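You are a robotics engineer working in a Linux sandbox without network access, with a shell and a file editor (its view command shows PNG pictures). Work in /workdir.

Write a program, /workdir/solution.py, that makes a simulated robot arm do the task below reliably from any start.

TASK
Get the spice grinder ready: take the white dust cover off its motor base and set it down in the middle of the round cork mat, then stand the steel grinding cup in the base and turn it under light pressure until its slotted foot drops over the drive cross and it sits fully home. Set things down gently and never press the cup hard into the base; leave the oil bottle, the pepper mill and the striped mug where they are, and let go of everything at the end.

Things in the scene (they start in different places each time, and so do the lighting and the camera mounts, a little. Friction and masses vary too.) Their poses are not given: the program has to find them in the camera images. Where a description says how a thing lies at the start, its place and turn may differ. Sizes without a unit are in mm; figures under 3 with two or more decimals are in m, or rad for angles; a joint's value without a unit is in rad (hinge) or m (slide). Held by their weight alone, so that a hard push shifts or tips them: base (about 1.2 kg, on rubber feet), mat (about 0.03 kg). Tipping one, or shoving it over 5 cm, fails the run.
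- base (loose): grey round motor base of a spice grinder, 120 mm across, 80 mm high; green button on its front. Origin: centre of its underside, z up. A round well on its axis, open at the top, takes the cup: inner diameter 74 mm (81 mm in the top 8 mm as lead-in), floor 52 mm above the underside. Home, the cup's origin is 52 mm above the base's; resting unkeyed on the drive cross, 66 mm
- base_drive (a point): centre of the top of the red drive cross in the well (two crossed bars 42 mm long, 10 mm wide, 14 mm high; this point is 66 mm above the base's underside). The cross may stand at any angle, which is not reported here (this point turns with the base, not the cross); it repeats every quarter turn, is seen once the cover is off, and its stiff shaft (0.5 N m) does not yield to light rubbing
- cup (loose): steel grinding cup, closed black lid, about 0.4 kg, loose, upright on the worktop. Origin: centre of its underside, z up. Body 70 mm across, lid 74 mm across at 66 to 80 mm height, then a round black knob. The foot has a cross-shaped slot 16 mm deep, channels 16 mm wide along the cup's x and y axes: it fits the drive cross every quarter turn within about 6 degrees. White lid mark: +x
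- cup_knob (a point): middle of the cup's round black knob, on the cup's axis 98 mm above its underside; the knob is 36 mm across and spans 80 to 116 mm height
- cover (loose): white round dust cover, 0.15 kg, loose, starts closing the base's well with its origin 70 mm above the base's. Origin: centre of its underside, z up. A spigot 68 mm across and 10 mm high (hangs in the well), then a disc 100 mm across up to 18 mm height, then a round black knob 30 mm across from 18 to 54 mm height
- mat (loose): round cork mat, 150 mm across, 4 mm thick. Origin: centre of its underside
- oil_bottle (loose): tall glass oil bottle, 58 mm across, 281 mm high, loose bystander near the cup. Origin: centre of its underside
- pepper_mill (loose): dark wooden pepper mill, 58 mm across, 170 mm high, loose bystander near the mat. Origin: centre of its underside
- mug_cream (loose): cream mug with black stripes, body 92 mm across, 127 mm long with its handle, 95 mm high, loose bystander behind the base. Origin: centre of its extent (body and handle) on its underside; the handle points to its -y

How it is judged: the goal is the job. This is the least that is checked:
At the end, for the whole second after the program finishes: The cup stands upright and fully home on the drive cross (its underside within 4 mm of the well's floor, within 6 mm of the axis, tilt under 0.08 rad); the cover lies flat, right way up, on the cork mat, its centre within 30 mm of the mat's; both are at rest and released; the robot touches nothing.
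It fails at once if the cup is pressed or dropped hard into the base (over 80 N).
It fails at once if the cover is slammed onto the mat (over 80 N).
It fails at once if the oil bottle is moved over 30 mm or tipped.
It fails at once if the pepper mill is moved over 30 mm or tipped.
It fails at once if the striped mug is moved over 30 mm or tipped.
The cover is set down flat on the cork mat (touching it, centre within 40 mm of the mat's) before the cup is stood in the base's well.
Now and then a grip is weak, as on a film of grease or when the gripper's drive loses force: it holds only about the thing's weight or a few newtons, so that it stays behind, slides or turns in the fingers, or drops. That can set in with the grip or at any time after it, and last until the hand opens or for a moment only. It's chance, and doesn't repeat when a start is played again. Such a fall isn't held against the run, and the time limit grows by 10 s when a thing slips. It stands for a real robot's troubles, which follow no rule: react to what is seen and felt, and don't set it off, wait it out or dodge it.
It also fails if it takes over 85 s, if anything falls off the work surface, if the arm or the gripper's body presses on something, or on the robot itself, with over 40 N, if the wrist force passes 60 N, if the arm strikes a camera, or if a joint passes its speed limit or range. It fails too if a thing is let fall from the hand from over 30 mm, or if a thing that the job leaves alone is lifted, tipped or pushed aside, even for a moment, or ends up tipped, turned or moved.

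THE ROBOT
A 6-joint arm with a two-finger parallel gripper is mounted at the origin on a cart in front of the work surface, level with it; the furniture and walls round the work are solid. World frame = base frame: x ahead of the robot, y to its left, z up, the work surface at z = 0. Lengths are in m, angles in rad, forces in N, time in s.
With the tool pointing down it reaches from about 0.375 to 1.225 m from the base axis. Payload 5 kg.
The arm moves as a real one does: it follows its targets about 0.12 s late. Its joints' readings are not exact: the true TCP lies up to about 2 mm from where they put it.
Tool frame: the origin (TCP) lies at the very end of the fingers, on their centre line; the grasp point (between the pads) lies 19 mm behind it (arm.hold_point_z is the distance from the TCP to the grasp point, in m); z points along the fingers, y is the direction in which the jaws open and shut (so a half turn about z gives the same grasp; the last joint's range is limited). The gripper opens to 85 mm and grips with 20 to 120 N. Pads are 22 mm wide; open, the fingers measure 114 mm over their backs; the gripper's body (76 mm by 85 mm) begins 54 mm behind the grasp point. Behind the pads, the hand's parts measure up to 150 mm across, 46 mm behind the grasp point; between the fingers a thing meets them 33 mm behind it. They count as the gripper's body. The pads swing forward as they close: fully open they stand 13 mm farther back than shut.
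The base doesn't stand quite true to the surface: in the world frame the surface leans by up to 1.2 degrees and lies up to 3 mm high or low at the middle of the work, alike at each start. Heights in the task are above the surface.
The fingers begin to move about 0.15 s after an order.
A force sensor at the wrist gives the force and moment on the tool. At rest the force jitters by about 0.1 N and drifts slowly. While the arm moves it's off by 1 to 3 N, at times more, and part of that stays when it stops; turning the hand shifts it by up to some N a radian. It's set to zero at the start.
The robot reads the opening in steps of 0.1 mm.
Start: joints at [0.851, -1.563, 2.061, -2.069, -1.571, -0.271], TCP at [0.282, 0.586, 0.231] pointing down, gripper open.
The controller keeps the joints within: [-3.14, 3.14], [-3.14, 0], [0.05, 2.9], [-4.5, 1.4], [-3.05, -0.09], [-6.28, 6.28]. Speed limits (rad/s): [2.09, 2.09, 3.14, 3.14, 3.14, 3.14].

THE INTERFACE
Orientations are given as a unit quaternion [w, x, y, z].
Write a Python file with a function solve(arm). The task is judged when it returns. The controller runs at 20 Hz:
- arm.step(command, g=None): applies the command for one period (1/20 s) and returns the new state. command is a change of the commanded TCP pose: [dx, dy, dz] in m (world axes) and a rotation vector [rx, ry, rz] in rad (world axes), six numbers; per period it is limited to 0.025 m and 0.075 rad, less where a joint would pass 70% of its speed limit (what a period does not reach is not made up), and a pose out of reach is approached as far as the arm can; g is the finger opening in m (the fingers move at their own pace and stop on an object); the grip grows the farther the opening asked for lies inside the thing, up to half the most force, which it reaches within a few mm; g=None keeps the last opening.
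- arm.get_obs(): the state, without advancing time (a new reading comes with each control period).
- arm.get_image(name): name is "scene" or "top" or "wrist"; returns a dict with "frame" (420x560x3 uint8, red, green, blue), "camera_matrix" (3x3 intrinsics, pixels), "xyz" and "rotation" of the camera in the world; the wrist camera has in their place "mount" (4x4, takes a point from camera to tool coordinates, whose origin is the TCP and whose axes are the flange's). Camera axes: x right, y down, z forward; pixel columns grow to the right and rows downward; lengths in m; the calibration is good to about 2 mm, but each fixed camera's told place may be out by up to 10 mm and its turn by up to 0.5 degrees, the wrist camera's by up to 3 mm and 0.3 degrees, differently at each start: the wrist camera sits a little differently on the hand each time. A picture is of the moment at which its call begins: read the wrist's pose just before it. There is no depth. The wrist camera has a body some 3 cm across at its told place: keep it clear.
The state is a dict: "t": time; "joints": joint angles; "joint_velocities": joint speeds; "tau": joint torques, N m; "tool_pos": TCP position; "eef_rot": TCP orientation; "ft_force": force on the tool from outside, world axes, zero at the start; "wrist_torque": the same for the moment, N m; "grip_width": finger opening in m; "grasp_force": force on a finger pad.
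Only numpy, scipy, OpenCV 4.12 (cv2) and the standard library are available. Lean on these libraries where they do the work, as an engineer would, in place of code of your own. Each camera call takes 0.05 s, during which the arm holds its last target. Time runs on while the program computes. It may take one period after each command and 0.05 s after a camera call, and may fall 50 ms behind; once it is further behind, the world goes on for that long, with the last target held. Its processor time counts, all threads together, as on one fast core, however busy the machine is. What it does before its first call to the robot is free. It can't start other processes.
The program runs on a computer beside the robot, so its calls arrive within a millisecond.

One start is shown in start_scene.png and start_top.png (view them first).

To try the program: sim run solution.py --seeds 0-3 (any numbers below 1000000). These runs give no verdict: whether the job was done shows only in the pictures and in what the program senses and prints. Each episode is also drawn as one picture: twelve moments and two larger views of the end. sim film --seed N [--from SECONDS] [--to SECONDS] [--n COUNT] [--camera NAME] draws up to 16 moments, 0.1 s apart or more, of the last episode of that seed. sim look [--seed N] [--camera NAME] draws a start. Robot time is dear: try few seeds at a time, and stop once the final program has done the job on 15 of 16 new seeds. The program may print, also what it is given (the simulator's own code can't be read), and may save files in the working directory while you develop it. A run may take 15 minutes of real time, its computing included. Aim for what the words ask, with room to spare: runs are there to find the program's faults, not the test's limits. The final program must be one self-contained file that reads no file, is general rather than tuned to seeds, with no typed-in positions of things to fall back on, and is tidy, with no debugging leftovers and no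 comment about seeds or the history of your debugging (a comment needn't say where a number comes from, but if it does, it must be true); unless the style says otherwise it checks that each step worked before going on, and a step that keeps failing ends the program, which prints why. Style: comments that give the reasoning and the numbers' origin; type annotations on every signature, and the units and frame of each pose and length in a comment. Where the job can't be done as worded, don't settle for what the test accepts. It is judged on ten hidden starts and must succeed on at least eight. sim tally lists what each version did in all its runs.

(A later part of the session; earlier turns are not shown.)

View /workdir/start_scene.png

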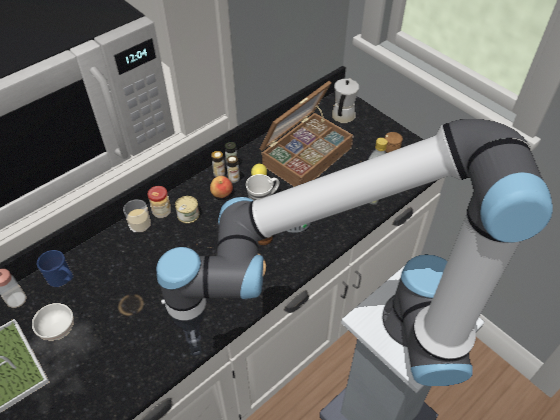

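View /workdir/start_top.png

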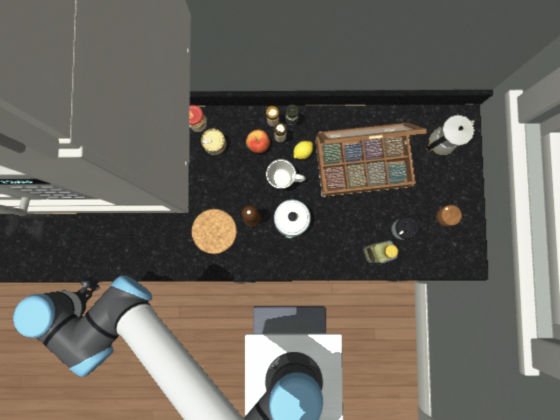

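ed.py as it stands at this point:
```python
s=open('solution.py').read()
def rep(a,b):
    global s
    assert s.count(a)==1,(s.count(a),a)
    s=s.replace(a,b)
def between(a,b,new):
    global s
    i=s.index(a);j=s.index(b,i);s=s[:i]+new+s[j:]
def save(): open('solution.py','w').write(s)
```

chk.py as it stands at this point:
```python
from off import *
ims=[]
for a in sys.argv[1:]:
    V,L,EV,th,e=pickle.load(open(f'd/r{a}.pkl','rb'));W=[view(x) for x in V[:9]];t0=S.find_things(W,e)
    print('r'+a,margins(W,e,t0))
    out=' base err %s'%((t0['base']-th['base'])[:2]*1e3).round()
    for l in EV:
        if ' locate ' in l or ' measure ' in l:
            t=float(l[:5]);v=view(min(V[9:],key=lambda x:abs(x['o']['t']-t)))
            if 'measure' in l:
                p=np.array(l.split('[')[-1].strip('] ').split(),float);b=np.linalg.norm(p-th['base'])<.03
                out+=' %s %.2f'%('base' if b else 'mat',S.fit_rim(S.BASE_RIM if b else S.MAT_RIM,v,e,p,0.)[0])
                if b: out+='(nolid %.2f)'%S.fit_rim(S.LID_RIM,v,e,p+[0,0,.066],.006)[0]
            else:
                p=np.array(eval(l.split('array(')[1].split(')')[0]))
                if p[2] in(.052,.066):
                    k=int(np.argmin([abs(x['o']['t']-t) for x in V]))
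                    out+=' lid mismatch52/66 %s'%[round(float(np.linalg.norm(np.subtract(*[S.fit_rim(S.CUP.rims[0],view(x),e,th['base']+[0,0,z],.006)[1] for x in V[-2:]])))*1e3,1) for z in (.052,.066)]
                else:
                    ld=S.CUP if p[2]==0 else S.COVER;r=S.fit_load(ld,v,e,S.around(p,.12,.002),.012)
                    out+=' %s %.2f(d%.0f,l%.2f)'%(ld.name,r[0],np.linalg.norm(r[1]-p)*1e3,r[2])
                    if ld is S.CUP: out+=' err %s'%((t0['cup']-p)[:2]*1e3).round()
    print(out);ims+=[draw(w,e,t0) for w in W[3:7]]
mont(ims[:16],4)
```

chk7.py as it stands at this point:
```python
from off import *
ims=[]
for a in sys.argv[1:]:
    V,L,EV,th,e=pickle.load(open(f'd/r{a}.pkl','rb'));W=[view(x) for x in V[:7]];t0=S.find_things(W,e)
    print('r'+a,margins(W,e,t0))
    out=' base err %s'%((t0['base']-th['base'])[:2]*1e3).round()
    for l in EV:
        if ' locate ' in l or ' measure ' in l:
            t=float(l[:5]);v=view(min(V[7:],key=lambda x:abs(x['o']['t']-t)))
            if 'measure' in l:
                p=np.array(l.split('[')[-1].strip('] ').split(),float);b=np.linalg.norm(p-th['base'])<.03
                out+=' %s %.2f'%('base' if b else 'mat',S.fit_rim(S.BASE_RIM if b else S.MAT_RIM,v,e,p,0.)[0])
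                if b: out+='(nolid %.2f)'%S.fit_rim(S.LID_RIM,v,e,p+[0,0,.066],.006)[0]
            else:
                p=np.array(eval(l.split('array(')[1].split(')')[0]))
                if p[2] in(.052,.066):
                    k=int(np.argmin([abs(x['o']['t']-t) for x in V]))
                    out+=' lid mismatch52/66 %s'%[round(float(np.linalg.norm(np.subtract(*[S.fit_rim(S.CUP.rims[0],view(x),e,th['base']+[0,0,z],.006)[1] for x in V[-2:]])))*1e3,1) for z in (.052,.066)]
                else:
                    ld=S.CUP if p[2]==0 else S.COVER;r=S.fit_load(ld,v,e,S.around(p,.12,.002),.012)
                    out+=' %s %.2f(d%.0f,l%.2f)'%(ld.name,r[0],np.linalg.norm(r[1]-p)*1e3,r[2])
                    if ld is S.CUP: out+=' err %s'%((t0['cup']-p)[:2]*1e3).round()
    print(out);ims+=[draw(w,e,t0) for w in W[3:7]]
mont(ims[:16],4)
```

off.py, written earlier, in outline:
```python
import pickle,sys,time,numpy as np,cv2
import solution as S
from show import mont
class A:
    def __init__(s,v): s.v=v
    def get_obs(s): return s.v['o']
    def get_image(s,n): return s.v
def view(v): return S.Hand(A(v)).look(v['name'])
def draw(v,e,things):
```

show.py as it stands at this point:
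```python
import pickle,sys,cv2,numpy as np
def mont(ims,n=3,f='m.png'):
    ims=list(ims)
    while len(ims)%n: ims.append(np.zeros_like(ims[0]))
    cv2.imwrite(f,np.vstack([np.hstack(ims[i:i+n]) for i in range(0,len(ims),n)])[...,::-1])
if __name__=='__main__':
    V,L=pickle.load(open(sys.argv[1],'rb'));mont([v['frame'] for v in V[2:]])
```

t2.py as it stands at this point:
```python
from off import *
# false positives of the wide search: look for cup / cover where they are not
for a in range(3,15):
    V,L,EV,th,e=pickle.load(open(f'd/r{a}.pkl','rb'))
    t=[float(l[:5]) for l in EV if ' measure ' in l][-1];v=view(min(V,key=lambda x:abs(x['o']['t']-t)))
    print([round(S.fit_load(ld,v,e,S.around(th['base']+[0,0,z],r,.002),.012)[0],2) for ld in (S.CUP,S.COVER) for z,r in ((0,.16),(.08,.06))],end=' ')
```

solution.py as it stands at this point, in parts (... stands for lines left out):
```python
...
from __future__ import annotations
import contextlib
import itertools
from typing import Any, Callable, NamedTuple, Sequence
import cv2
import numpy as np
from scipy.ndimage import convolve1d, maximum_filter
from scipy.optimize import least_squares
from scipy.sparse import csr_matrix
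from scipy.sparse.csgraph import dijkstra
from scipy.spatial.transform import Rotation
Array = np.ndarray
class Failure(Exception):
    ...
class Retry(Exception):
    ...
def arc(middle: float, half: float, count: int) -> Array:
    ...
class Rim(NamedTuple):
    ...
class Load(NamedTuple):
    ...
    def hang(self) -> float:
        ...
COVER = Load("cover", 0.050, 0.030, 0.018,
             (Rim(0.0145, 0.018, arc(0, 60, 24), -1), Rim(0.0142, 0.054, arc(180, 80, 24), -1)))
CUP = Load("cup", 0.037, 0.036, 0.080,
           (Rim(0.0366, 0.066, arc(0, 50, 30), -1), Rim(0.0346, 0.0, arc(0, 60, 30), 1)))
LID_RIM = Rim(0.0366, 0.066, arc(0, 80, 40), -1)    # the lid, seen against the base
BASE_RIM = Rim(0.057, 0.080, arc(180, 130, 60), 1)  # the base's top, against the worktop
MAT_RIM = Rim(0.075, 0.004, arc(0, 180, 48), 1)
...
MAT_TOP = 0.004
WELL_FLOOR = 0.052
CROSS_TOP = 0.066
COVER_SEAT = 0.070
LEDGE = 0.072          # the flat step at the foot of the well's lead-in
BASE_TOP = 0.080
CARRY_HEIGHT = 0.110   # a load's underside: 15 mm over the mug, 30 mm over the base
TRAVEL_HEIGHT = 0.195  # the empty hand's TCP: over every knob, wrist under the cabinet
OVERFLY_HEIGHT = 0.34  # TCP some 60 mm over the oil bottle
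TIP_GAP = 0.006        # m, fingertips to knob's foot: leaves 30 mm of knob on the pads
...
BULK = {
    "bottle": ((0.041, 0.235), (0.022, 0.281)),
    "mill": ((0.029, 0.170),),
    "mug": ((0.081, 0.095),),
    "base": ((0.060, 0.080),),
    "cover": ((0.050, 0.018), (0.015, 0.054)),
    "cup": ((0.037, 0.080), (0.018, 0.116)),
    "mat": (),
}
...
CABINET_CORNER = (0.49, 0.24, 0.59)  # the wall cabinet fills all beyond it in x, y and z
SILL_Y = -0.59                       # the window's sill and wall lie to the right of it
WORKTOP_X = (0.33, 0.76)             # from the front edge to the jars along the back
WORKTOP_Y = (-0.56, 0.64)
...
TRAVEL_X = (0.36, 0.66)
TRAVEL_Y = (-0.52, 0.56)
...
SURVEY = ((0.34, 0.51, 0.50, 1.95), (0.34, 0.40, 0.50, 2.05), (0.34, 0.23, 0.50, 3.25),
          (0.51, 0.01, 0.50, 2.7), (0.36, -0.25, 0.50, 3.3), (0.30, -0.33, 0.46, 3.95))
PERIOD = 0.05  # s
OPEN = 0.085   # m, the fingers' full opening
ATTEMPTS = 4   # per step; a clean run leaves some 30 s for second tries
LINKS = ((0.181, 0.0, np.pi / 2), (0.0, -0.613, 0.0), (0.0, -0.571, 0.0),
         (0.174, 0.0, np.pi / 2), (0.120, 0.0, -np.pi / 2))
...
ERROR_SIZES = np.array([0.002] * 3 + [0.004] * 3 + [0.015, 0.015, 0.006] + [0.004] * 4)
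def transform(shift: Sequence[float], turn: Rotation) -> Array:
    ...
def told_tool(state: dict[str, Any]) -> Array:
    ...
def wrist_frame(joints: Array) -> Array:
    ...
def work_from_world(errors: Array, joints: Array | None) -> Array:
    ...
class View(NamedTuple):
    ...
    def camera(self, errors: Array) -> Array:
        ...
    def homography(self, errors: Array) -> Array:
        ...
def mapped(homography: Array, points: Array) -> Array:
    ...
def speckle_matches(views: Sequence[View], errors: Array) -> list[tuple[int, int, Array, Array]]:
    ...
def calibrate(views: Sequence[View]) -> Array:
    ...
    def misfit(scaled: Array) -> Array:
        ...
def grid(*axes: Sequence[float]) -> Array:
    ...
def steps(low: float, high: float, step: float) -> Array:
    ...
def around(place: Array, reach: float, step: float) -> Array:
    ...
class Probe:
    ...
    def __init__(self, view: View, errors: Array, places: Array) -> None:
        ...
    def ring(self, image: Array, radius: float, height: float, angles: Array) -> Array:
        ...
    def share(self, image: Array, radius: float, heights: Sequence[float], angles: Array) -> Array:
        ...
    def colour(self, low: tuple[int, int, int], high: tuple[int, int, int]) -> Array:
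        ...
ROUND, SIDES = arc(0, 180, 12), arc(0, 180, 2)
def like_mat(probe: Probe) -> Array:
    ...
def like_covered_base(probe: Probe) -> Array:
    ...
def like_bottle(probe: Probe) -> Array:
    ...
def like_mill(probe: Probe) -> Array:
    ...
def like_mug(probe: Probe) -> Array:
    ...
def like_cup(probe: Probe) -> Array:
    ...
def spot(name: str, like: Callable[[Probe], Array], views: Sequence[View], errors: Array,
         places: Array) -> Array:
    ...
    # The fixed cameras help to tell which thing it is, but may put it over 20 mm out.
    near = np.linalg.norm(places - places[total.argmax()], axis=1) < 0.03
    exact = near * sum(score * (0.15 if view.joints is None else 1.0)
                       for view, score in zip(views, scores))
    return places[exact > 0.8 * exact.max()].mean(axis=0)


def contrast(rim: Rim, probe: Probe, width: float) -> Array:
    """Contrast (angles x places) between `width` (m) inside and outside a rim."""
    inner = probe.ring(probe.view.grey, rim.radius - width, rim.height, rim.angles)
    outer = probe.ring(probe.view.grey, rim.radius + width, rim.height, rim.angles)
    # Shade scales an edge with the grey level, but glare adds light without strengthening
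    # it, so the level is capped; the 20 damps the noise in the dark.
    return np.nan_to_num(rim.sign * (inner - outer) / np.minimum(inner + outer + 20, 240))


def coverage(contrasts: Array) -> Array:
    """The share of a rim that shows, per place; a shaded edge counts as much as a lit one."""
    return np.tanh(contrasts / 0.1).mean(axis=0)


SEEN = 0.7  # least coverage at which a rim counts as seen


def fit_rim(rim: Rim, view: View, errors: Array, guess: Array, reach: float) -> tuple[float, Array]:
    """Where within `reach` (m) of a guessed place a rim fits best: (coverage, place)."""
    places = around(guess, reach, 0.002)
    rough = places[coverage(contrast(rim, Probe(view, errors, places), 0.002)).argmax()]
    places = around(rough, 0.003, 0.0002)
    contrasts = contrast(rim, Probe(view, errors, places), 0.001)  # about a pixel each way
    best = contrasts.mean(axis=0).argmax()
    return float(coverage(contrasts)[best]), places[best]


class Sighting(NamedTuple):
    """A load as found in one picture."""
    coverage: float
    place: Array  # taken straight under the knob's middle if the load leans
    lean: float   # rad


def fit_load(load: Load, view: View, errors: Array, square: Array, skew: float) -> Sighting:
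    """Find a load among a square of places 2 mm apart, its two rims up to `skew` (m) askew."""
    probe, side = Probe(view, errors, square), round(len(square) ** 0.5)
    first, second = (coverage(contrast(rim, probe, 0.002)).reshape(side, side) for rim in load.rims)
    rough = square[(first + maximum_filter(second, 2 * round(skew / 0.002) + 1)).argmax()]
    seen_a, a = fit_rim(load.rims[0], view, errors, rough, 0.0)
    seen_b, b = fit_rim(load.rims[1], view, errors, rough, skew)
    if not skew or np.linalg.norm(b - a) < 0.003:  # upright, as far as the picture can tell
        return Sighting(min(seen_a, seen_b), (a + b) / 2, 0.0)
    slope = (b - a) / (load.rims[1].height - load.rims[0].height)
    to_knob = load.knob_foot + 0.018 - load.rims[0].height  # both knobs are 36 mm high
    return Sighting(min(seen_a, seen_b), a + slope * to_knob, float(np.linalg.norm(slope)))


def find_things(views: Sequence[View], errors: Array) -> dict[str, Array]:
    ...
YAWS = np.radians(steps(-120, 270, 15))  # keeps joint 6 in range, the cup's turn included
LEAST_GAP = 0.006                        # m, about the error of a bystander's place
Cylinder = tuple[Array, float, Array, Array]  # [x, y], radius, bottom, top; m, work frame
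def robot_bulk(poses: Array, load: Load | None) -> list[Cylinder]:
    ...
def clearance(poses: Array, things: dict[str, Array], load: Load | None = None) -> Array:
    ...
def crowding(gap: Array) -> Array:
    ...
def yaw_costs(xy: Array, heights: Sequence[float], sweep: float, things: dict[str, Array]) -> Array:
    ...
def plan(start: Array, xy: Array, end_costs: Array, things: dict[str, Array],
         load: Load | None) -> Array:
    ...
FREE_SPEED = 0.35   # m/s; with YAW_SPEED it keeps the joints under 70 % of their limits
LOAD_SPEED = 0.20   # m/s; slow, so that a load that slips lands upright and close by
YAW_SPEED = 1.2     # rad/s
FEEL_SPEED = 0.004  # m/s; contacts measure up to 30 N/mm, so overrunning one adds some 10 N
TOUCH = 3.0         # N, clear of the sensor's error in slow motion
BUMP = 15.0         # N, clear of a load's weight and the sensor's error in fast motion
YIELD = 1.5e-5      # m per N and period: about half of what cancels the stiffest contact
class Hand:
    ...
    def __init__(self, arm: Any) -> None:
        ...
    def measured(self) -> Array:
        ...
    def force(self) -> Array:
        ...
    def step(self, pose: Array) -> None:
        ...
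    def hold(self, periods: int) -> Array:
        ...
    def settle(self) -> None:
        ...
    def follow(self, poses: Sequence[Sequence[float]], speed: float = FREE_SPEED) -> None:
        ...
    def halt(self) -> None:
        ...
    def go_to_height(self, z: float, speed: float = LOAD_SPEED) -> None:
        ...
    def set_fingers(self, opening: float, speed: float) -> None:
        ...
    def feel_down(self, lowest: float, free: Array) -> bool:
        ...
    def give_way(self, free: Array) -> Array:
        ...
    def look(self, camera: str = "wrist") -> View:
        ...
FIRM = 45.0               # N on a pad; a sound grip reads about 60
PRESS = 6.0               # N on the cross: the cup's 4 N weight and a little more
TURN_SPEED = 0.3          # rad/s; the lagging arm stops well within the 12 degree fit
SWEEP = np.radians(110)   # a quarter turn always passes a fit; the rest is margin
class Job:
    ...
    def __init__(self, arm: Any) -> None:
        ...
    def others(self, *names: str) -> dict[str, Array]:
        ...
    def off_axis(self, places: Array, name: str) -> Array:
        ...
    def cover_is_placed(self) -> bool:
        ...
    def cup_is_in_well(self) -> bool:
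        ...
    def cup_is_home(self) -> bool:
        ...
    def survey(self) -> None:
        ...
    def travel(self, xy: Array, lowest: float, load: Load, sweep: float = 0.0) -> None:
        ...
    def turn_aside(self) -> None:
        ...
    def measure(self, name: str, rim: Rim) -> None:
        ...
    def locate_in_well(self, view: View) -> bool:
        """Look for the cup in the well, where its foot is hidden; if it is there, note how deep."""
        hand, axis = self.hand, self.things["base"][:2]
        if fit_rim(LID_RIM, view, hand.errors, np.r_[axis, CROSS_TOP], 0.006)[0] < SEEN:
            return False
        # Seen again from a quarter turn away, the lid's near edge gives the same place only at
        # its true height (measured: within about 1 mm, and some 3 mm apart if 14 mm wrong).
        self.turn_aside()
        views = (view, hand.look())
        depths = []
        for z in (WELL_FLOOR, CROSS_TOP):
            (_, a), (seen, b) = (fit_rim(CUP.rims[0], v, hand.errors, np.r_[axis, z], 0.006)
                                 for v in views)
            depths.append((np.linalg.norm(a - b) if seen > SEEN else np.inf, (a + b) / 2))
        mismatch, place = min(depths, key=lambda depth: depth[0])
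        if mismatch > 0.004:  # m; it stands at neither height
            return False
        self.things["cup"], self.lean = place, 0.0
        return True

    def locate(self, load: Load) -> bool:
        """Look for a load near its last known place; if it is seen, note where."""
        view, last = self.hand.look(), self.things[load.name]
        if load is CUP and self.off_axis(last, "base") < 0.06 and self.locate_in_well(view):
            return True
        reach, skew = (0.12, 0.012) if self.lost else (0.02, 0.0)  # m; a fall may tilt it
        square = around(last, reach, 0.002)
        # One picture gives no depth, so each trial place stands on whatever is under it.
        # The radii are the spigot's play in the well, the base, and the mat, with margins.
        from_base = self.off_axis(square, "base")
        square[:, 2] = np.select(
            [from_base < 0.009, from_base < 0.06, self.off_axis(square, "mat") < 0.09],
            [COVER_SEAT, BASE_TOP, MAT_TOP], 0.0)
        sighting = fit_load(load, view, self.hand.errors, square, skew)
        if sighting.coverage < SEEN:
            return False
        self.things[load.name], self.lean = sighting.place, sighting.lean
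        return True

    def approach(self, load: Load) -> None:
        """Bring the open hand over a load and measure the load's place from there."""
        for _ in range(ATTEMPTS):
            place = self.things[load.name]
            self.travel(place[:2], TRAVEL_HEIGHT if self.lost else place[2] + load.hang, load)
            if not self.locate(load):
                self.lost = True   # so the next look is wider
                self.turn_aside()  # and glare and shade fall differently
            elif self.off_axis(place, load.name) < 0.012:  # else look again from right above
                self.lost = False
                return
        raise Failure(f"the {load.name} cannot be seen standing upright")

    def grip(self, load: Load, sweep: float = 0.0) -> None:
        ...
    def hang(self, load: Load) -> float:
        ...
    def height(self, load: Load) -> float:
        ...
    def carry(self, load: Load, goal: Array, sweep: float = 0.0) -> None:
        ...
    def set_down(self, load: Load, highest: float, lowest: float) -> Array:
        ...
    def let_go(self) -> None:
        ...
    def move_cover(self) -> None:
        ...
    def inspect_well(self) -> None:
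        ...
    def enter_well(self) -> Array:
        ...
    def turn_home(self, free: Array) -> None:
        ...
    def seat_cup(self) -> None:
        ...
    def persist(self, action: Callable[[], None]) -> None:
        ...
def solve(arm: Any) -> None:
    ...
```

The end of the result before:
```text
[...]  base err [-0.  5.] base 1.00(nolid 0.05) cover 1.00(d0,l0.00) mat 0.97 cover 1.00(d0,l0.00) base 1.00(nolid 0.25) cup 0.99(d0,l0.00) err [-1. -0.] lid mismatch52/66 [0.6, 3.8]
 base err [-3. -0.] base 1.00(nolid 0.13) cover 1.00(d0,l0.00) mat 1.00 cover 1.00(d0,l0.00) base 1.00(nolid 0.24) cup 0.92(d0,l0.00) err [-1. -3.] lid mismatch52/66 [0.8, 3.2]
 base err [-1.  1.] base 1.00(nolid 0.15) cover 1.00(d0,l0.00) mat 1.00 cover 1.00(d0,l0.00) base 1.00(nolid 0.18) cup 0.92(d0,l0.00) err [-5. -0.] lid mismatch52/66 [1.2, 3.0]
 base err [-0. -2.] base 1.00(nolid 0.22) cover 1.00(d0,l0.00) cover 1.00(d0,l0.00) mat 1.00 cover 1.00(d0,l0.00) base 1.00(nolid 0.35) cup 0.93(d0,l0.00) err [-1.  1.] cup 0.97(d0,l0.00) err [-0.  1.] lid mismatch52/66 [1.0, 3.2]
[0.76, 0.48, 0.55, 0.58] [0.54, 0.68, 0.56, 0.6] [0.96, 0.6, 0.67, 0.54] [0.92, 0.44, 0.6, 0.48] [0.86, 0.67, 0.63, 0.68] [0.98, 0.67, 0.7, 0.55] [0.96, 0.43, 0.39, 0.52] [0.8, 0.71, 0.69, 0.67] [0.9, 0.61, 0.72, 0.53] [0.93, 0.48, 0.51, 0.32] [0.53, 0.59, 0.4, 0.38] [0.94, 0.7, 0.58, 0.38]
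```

```bash
cd /workdir; python3 - <<'E'
from ed import *
rep('''SEEN = 0.7  #''','''def merit(contrasts: Array) -> Array:
    """A ranking of places for a rim: whole edges first, and of those the strongest."""
    return coverage(contrasts) + contrasts.mean(axis=0) / 2


SEEN = 0.7  #''')
rep("rough = places[coverage(contrast(","rough = places[merit(contrast(")
rep("(coverage(contrast(rim, probe, 0.002))","(merit(contrast(rim, probe, 0.002))")
rep('''class Sighting(''','''def blank_out(view: View, errors: Array, place: Array, radius: float, height: float) -> View:
    """The view with an upright cylinder of `radius` and `height` (m) at a place made unseen."""
    turn, up = grid(arc(0, 180, 24), [0.0, height]).T
    points = place + np.c_[radius * np.cos(turn), radius * np.sin(turn), up]
    pixels = cv2.perspectiveTransform(
        points[None], view.intrinsics @ np.linalg.inv(view.camera(errors))[:3])
    outline = cv2.convexHull(pixels.round().astype(np.int32))
    return view._replace(grey=cv2.fillConvexPoly(view.grey.copy(), outline, np.nan))


class Sighting(''')
rep('''        sighting = fit_load(''','''        # The mug's bright rim and stripes curve like the cup's wall, and would pass for it.
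        view = blank_out(view, self.hand.errors, self.things["mug"], 0.052, 0.095)
        sighting = fit_load(''')
save()
E
(python3 chk.py 9 10 11 12 13 14 15; python3 chk7.py 3 4 5 6 7 8) | grep err
sed -i "s/^    print(\[round/    v=S.blank_out(v,e,th['mug'],.052,.095)\n    print([round/" t2.py; python3 t2.py; awk 'length>100' solution.py
```

```text
 base err [-4.  2.] base 1.00(nolid 0.12) cover 0.98(d5,l0.27) mat 1.00 cover 0.99(d5,l0.28) base 1.00(nolid 0.26) cup 0.93(d0,l0.00) err [-2.  0.] lid mismatch52/66 [0.4, 4.0]
 base err [-1.  0.] base 1.00(nolid 0.15) cover 1.00(d0,l0.00) mat 1.00 cover 1.00(d0,l0.00) base 1.00(nolid 0.44) cup 0.97(d0,l0.00) err [2. 1.] lid mismatch52/66 [0.6, 3.4]
 base err [0. 1.] base 1.00(nolid 0.16) cover 1.00(d0,l0.00) mat 1.00 cover 1.00(d0,l0.00) base 1.00(nolid 0.26) cup 0.95(d0,l0.00) err [-2. -0.] lid mismatch52/66 [0.6, 3.0]
 base err [-0.  1.] base 1.00(nolid 0.18) cover 1.00(d0,l0.00) mat 1.00 cover 1.00(d0,l0.00) base 1.00(nolid 0.35) cup 0.99(d0,l0.00) err [-2. -4.] lid mismatch52/66 [9.2, 3.3]
 base err [-1.  2.] base 0.98(nolid 0.08) cover 1.00(d0,l0.00) mat 1.00 cover 0.99(d0,l0.00) base 0.99(nolid 0.25) cup 0.97(d0,l0.00) err [-0.  1.] lid mismatch52/66 [0.4, 3.8]
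 base err [-2. -1.] base 1.00(nolid 0.23) cover 1.00(d0,l0.00) mat 1.00 cover 1.00(d0,l0.00) base 1.00(nolid 0.31) cup 0.97(d0,l0.00) err [-1.  1.] lid mismatch52/66 [0.6, 3.1]
 base err [-1. -0.] base 1.00(nolid 0.13) cover 0.86(d2,l0.00) cover 0.86(d2,l0.00) cover 0.86(d2,l0.00) cover 0.86(d2,l0.00)
 base err [-1. -0.] base 1.00(nolid 0.23) cover 1.00(d0,l0.00) mat 1.00 cover 1.00(d0,l0.00) base 1.00(nolid 0.23) cup 0.94(d0,l0.00) err [3. 3.] lid mismatch52/66 [0.6, 3.7]
 base err [-2.  0.] base 1.00(nolid 0.20) cover 1.00(d0,l0.00) mat 1.00 cover 1.00(d0,l0.00) base 1.00(nolid 0.23) cup 0.97(d0,l0.00) err [3. 1.] lid mismatch52/66 [0.4, 3.4]
 base err [-0.  5.] base 1.00(nolid 0.05) cover 1.00(d0,l0.00) mat 0.97 cover 1.00(d0,l0.00) base 1.00(nolid 0.25) cup 0.99(d0,l0.00) err [-1. -0.] lid mismatch52/66 [0.6, 3.8]
 base err [-3. -0.] base 1.00(nolid 0.13) cover 1.00(d0,l0.00) mat 1.00 cover 1.00(d0,l0.00) base 1.00(nolid 0.24) cup 0.92(d0,l0.00) err [-1. -3.] lid mismatch52/66 [0.8, 3.2]
 base err [-1.  1.] base 1.00(nolid 0.15) cover 1.00(d0,l0.00) mat 1.00 cover 1.00(d0,l0.00) base 1.00(nolid 0.18) cup 0.92(d0,l0.00) err [-5. -0.] lid mismatch52/66 [1.2, 3.0]
 base err [-0. -2.] base 1.00(nolid 0.22) cover 1.00(d0,l0.00) cover 1.00(d0,l0.00) mat 1.00 cover 1.00(d0,l0.00) base 1.00(nolid 0.35) cup 0.93(d0,l0.00) err [-1.  1.] cup 0.97(d0,l0.00) err [-0.  1.] lid mismatch52/66 [1.0, 3.2]
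[0.67, 0.48, 0.55, 0.51] [0.54, 0.68, 0.57, 0.47] [0.53, 0.6, 0.67, 0.54] [0.54, 0.44, 0.6, 0.46] [0.62, 0.67, 0.58, 0.51] [0.55, 0.67, 0.7, 0.61] [0.36, 0.43, 0.39, 0.43] [0.54, 0.58, 0.69, 0.47] [0.61, 0.45, 0.58, 0.5] [0.36, 0.48, 0.45, 0.53] [0.53, 0.59, 0.46, 0.43] [0.54, 0.7, 0.58, 0.53]
```

```bash
cd /workdir; cat > t3.py <<'E'
from off import *
ims=[]
def show(v,e,rim,ps):
    im=cv2.resize(v.rgb[130:270,230:370],None,fx=4,fy=4,interpolation=cv2.INTER_CUBIC);C=v.camera(e);P=v.intrinsics@np.linalg.inv(C)[:3]
    for p,c in zip(ps,((255,0,0),(0,255,0))):
        t=C[:2,3]-p[:2];a=rim.angles+np.arctan2(t[1],t[0]);q=P@np.c_[p[0]+rim.radius*np.cos(a),p[1]+rim.radius*np.sin(a),a*0+p[2]+rim.height,a*0+1].T
        for u in (q[:2]/q[2]).T: cv2.circle(im,tuple(((u-[230,130]+.5)*4).astype(int).tolist()),1,c,-1)
    ims.append(im)
V,L,EV,th,e=pickle.load(open('d/r12.pkl','rb'))
for x in V[-2:]:
    v=view(x);f=[S.fit_rim(S.CUP.rims[0],v,e,th['base']+[0,0,z],.006) for z in (.052,.066)];print(f);show(v,e,S.CUP.rims[0],[a[1] for a in f])
V,L,EV,th,e=pickle.load(open('d/r9.pkl','rb'));v=view(V[10]);r=S.fit_load(S.COVER,v,e,S.around(th['base']+[0,0,.07],.12,.002),.012);print(r,th['base'])
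for rim in S.COVER.rims: show(v,e,rim,[S.fit_rim(rim,v,e,th['base']+[0,0,.07],.012)[1]])
mont(ims,4)
E
python3 t3.py
```

View /workdir/m.png

```text
[(0.9937015175819397, array([0.5276, 0.0868, 0.052 ])), (0.9939571619033813, array([0.53  , 0.0854, 0.066 ]))]
[(0.9641069769859314, array([0.5314, 0.0952, 0.052 ])), (0.9818917512893677, array([0.5294, 0.0886, 0.066 ]))]
Sighting(coverage=0.9799604415893555, place=array([0.5406, 0.021 , 0.07  ]), lean=0.2697163576430742) [0.5453 0.0234 0.    ]
```

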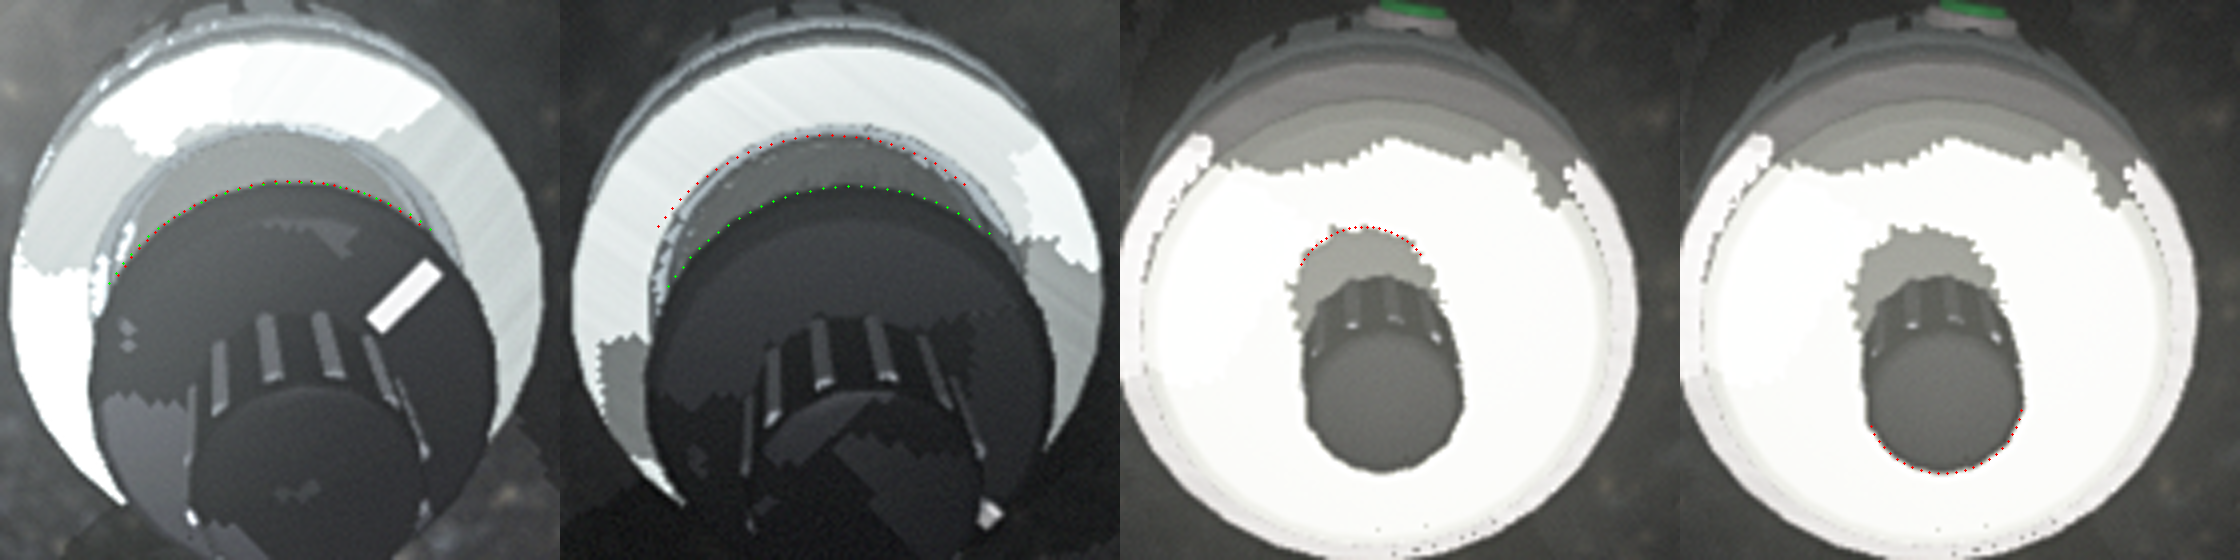

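```bash
cd /workdir; python3 - <<'E'
from ed import *
between('def contrast(','def coverage','''def contrast(rim: Rim, probe: Probe, width: float, ceiling: float = 255.0) -> Array:
    """Contrast (angles x places) between `width` (m) inside and outside a rim.

    It is relative to the grey level there, which counts up to `ceiling`.
    """
    inner = probe.ring(probe.view.grey, rim.radius - width, rim.height, rim.angles)
    outer = probe.ring(probe.view.grey, rim.radius + width, rim.height, rim.angles)
    level = np.minimum((inner + outer) / 2, ceiling) + 10  # the 10 damps noise in the dark
    return np.nan_to_num(rim.sign * (inner - outer) / (2 * level))


''')
between('''    contrasts = contrast(rim, Probe(view, errors, places), 0.001)''','def blank_out','''    probe = Probe(view, errors, places)
    best = contrast(rim, probe, 0.001).mean(axis=0).argmax()  # about a pixel each way
    # Glare adds light without strengthening an edge, so it is not held against the rim.
    return float(coverage(contrast(rim, probe, 0.001, ceiling=100.0))[best]), places[best]


''')
rep("SEEN = 0.7  # least coverage at which a rim counts as seen","SEEN = 0.78  # least coverage at which a rim counts as seen; true ones measure over 0.85")
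rep("np.r_[axis, z], 0.006)","np.r_[axis, z], 0.002)")
rep('''        reach, skew = (0.12, 0.012) if self.lost else (0.02, 0.0)  # m; a fall may tilt it
        square = around(last, reach, 0.002)
''','''        square = around(last, 0.12 if self.lost else 0.02, 0.002)
''')
between('''        sighting = fit_load(''','    def approach','''        for skew in (0.0, 0.012) if self.lost else (0.0,):  # m; a fall may have tilted it
            sighting = fit_load(load, view, self.hand.errors, square, skew)
            if sighting.coverage > SEEN:
                self.things[load.name], self.lean = sighting.place, sighting.lean
                return True
        return False

''')
save()
E
(python3 chk.py 9 10 11 12 13 14 15; python3 chk7.py 3 4 5 6 7 8) | grep err;  python3 t2.py; awk 'length>100' solution.py; echo; sim run solution.py --seeds 301
```

```text
 base err [-4.  2.] base 1.00(nolid 0.11) cover 0.99(d0,l0.00) mat 1.00 cover 0.98(d0,l0.00) base 1.00(nolid 0.28) cup 0.93(d0,l0.00) err [-2.  0.] lid mismatch52/66 [0.3, 4.0]
 base err [-1.  0.] base 1.00(nolid 0.15) cover 1.00(d0,l0.00) mat 1.00 cover 1.00(d0,l0.00) base 1.00(nolid 0.44) cup 0.97(d0,l0.00) err [2. 1.] lid mismatch52/66 [0.6, 3.3]
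 base err [0. 1.] base 1.00(nolid 0.16) cover 1.00(d0,l0.00) mat 1.00 cover 1.00(d0,l0.00) base 1.00(nolid 0.25) cup 0.94(d0,l0.00) err [-2. -0.] lid mismatch52/66 [0.7, 3.0]
 base err [-0.  1.] base 1.00(nolid 0.18) cover 1.00(d0,l0.00) mat 1.00 cover 1.00(d0,l0.00) base 1.00(nolid 0.39) cup 0.99(d0,l0.00) err [-2. -4.] lid mismatch52/66 [0.4, 3.2]
 base err [-1.  2.] base 0.99(nolid 0.08) cover 1.00(d0,l0.00) mat 1.00 cover 1.00(d0,l0.00) base 0.99(nolid 0.25) cup 0.97(d0,l0.00) err [-0.  1.] lid mismatch52/66 [0.4, 3.6]
 base err [-2. -1.] base 1.00(nolid 0.24) cover 1.00(d0,l0.00) mat 1.00 cover 1.00(d0,l0.00) base 1.00(nolid 0.31) cup 0.97(d0,l0.00) err [-1.  1.] lid mismatch52/66 [0.6, 3.1]
 base err [-1. -0.] base 1.00(nolid 0.13) cover 0.89(d2,l0.00) cover 0.89(d2,l0.00) cover 0.89(d2,l0.00) cover 0.89(d2,l0.00)
 base err [-1. -0.] base 1.00(nolid 0.23) cover 1.00(d0,l0.00) mat 1.00 cover 1.00(d0,l0.00) base 1.00(nolid 0.23) cup 0.94(d0,l0.00) err [3. 3.] lid mismatch52/66 [0.6, 3.7]
 base err [-2.  0.] base 1.00(nolid 0.21) cover 1.00(d0,l0.00) mat 1.00 cover 1.00(d0,l0.00) base 1.00(nolid 0.24) cup 0.97(d0,l0.00) err [3. 1.] lid mismatch52/66 [0.4, 3.4]
 base err [-0.  5.] base 1.00(nolid 0.05) cover 1.00(d0,l0.00) mat 0.97 cover 1.00(d0,l0.00) base 1.00(nolid 0.24) cup 0.98(d0,l0.00) err [-1. -0.] lid mismatch52/66 [0.6, 3.8]
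 base err [-3. -0.] base 1.00(nolid 0.14) cover 1.00(d0,l0.00) mat 1.00 cover 1.00(d0,l0.00) base 1.00(nolid 0.21) cup 0.92(d0,l0.00) err [-1. -3.] lid mismatch52/66 [0.8, 3.2]
 base err [-1.  1.] base 1.00(nolid 0.15) cover 1.00(d0,l0.00) mat 1.00 cover 1.00(d0,l0.00) base 1.00(nolid 0.14) cup 0.92(d0,l0.00) err [-5. -0.] lid mismatch52/66 [1.2, 3.0]
 base err [-0. -2.] base 1.00(nolid 0.21) cover 1.00(d0,l0.00) cover 1.00(d0,l0.00) mat 1.00 cover 1.00(d0,l0.00) base 1.00(nolid 0.35) cup 0.92(d0,l0.00) err [-1.  1.] cup 0.96(d0,l0.00) err [-0.  1.] lid mismatch52/66 [1.0, 3.2]
[0.46, 0.29, 0.58, 0.53] [0.4, 0.7, 0.61, 0.27] [0.62, 0.62, 0.67, 0.54] [0.54, 0.3, 0.6, 0.46] [0.31, 0.67, 0.57, 0.69] [0.58, 0.65, 0.68, 0.55] [0.36, 0.43, 0.39, 0.42] [0.56, 0.59, 0.67, 0.47] [0.42, 0.3, 0.58, 0.54] [0.35, 0.31, 0.48, 0.43] [0.53, 0.57, 0.5, 0.4] [0.58, 0.71, 0.47, 0.47] 
seed 301: ran (48.15 s, 0.5 s of it while the program computed)
  peaks (forces smoothed over 0.04 s; joint_speed as a share of its limit): {'wrist_N': 5.91, 'joint_speed': 0.51}
  printed:
    Done: the cover is on the mat and the cup is home.
seed 301 drawn, picture: /workdir/pics/film_51_301.png
1 run
```

```bash
cd /workdir; sim run solution.py --seeds 400-407 | tee d/o1.txt | grep -v -E "drawn|printed"; [ $(grep -c Done d/o1.txt) = 8 ] && sim run solution.py --seeds 408-415 | grep -v -E "drawn|printed"; sim tally | tail -4
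```

```text
seed 400: ran (50.79 s, 0.44 s of it while the program computed)
  peaks (forces smoothed over 0.04 s; joint_speed as a share of its limit): {'wrist_N': 9.36, 'joint_speed': 0.51}
    Done: the cover is on the mat and the cup is home.
seed 401: ran (50.63 s, 0.53 s of it while the program computed)
  peaks (forces smoothed over 0.04 s; joint_speed as a share of its limit): {'wrist_N': 9.11, 'joint_speed': 0.51}
    Done: the cover is on the mat and the cup is home.
seed 402: ran (50.58 s, 0.47 s of it while the program computed)
  peaks (forces smoothed over 0.04 s; joint_speed as a share of its limit): {'wrist_N': 8.82, 'joint_speed': 0.51}
    Done: the cover is on the mat and the cup is home.
seed 403: ran (48.03 s, 0.62 s of it while the program computed)
  peaks (forces smoothed over 0.04 s; joint_speed as a share of its limit): {'wrist_N': 8.55, 'joint_speed': 0.51}
    Done: the cover is on the mat and the cup is home.
seed 404: ran (48.68 s, 0.53 s of it while the program computed)
  peaks (forces smoothed over 0.04 s; joint_speed as a share of its limit): {'wrist_N': 11.64, 'joint_speed': 0.51}
    Done: the cover is on the mat and the cup is home.
seed 405: ran (49.43 s, 0.53 s of it while the program computed)
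  peaks (forces smoothed over 0.04 s; joint_speed as a share of its limit): {'wrist_N': 7.39, 'joint_speed': 0.51}
    Done: the cover is on the mat and the cup is home.
seed 406: ran (50.25 s, 0.55 s of it while the program computed)
  peaks (forces smoothed over 0.04 s; joint_speed as a share of its limit): {'wrist_N': 8.32, 'joint_speed': 0.51}
    Done: the cover is on the mat and the cup is home.
seed 407: ran (49.77 s, 0.52 s of it while the program computed)
  peaks (forces smoothed over 0.04 s; joint_speed as a share of its limit): {'wrist_N': 7.44, 'joint_speed': 0.51}
    Done: the cover is on the mat and the cup is home.
8 run
seed 408: ran (48.91 s, 0.51 s of it while the program computed)
  peaks (forces smoothed over 0.04 s; joint_speed as a share of its limit): {'wrist_N': 6.2, 'joint_speed': 0.51}
    Done: the cover is on the mat and the cup is home.
seed 409: ran (47.01 s, 0.51 s of it while the program computed)
  peaks (forces smoothed over 0.04 s; joint_speed as a share of its limit): {'wrist_N': 13.14, 'joint_speed': 0.51}
    Done: the cover is on the mat and the cup is home.
seed 410: ran (49.68 s, 0.53 s of it while the program computed)
  peaks (forces smoothed over 0.04 s; joint_speed as a share of its limit): {'wrist_N': 6.78, 'joint_speed': 0.51}
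    Done: the cover is on the mat and the cup is home.
seed 411: ran (50.65 s, 0.45 s of it while the program computed)
  peaks (forces smoothed over 0.04 s; joint_speed as a share of its limit): {'wrist_N': 9.76, 'joint_speed': 0.51}
    Done: the cover is on the mat and the cup is home.
seed 412: ran (49.48 s, 0.48 s of it while the program computed)
  peaks (forces smoothed over 0.04 s; joint_speed as a share of its limit): {'wrist_N': 6.71, 'joint_speed': 0.51}
    Done: the cover is on the mat and the cup is home.
seed 413: ran (49.36 s, 0.51 s of it while the program computed)
  peaks (forces smoothed over 0.04 s; joint_speed as a share of its limit): {'wrist_N': 10.89, 'joint_speed': 0.59}
    Done: the cover is on the mat and the cup is home.
seed 414: ran (60.95 s, 0.55 s of it while the program computed)
  peaks (forces smoothed over 0.04 s; joint_speed as a share of its limit): {'wrist_N': 7.44, 'joint_speed': 0.51}
    19.4 s: the cover was not held fast and was put back
    Done: the cover is on the mat and the cup is home.
seed 415: ran (46.71 s, 0.51 s of it while the program computed)
  peaks (forces smoothed over 0.04 s; joint_speed as a share of its limit): {'wrist_N': 7.83, 'joint_speed': 0.51}
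    29.3 s: the grip on the cup feels weak
    Done: the cover is on the mat and the cup is home.
8 run
version 8, solution.py: 16 runs, on seeds 200-215; peak wrist force 12 N, highest fall 0 mm, largest shift of a thing to be left alone 1 mm
version 9, solution.py: 9 runs, on seeds 209,300-307; peak wrist force 11 N, highest fall 0 mm, largest shift of a thing to be left alone 0 mm
version 10, dev.py: 1 runs, on seeds 301; peak wrist force 2 N, highest fall 0 mm, largest shift of a thing to be left alone 0 mm
version 11, solution.py as it stands: 17 runs, on seeds 301,400-415; peak wrist force 13 N, highest fall 0 mm, largest shift of a thing to be left alone 1 mm
```

```bash
cd /workdir; python3 - <<'E'
from show import *
import glob
ims=[]
for s in range(400,416):
    im=cv2.imread(glob.glob(f'pics/film_*_{s}.png')[0])[675:,:,::-1]
    im=np.hstack([im[90:340,190:440],im[90:340,740:1110]]);ims.append((255*(im/255)**.7).astype(np.uint8))
mont(ims,3)
E
grep -n -i -E "seed|debug|open\(|pickle" solution.py
```

View /workdir/m.png

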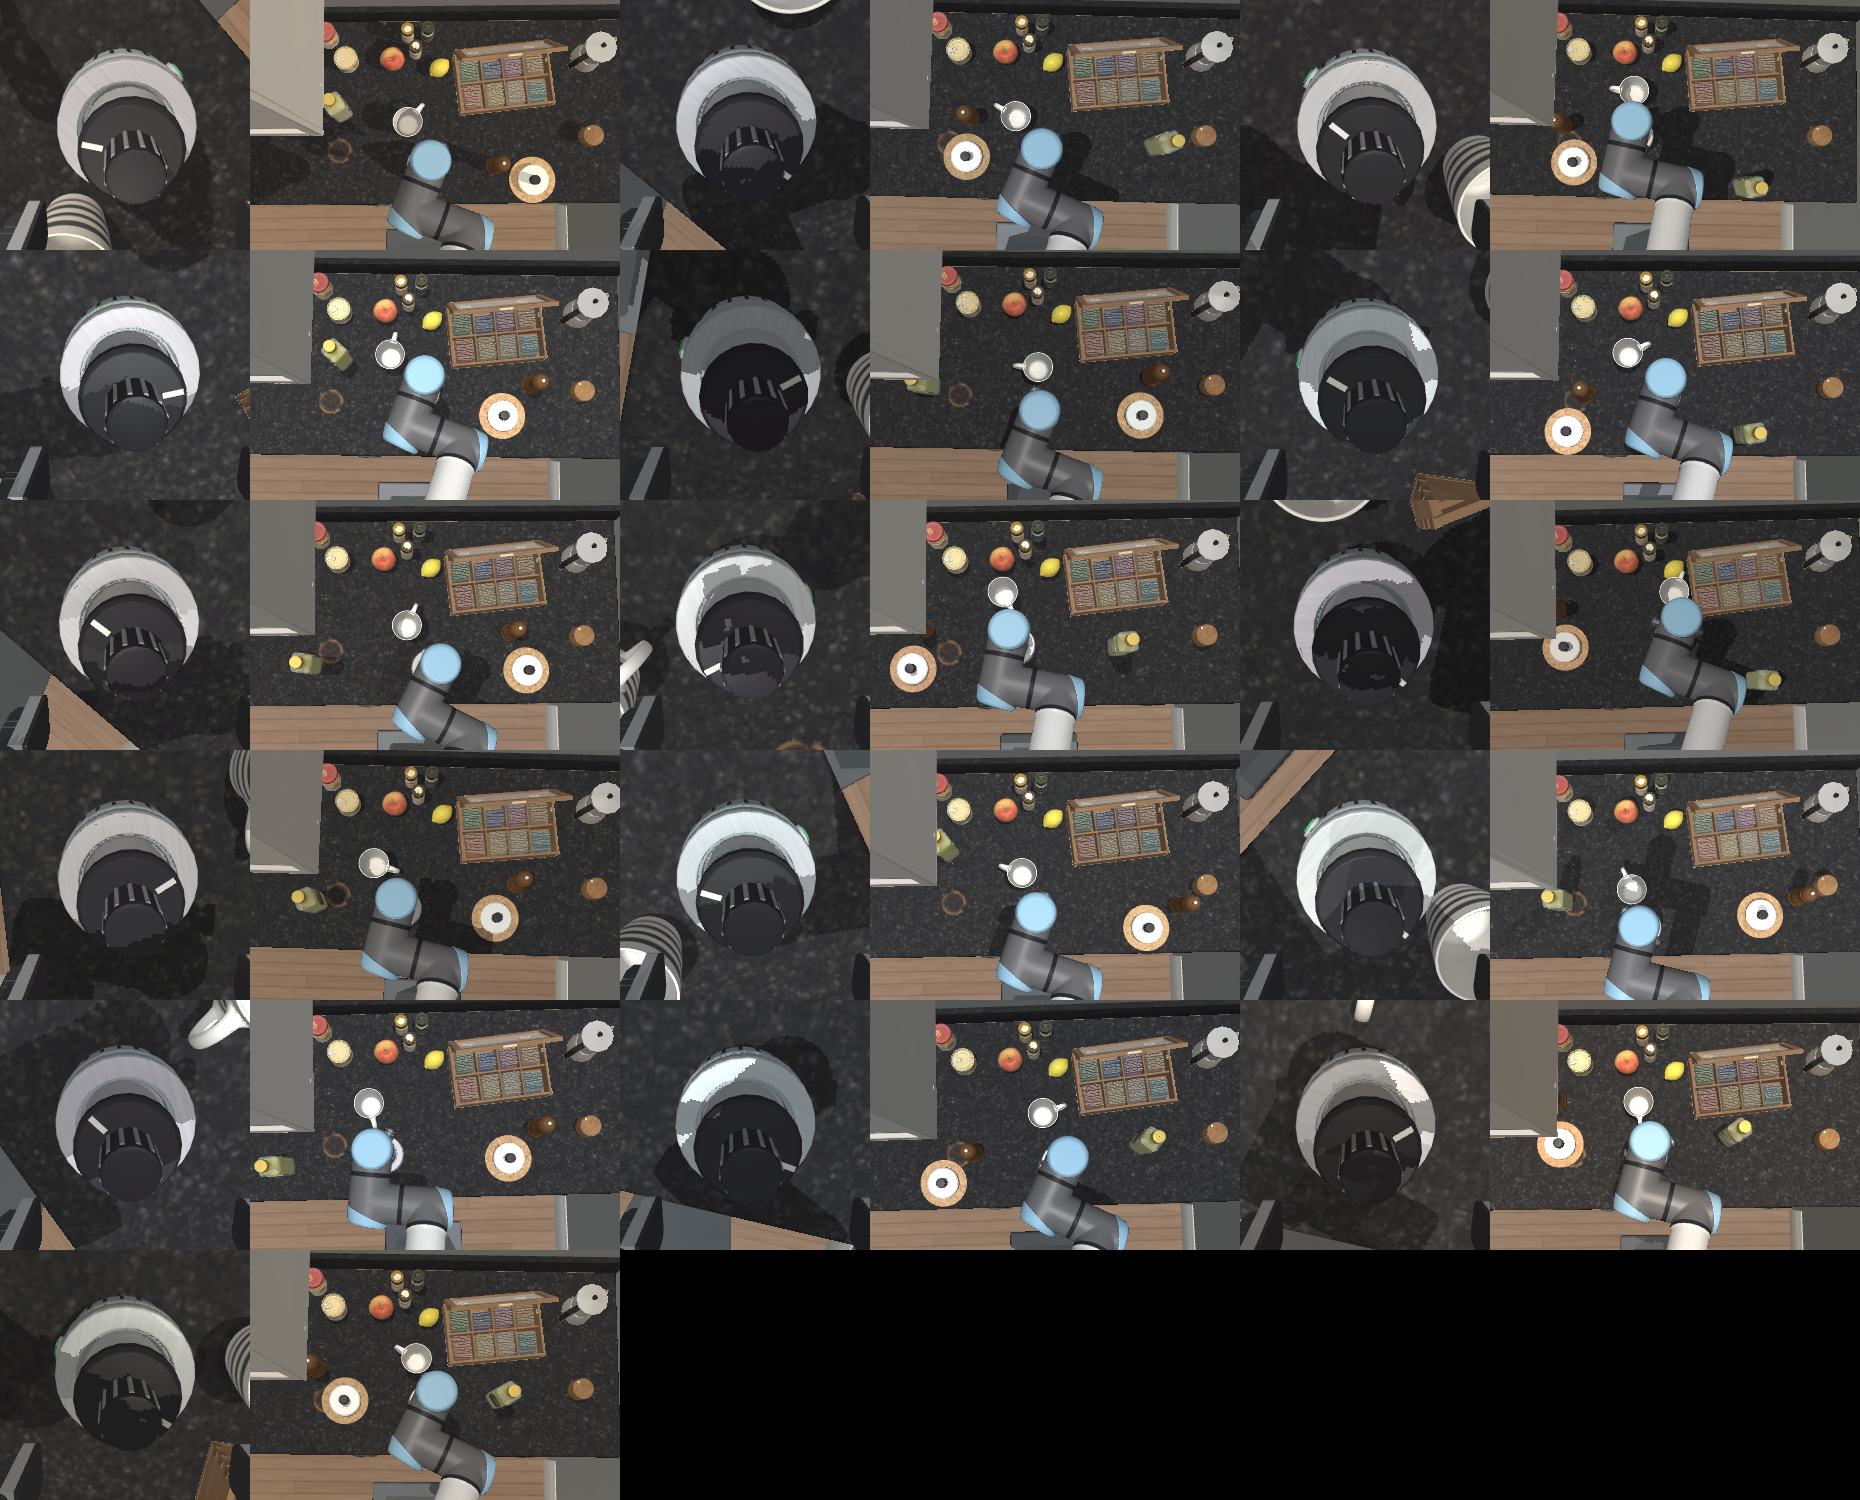

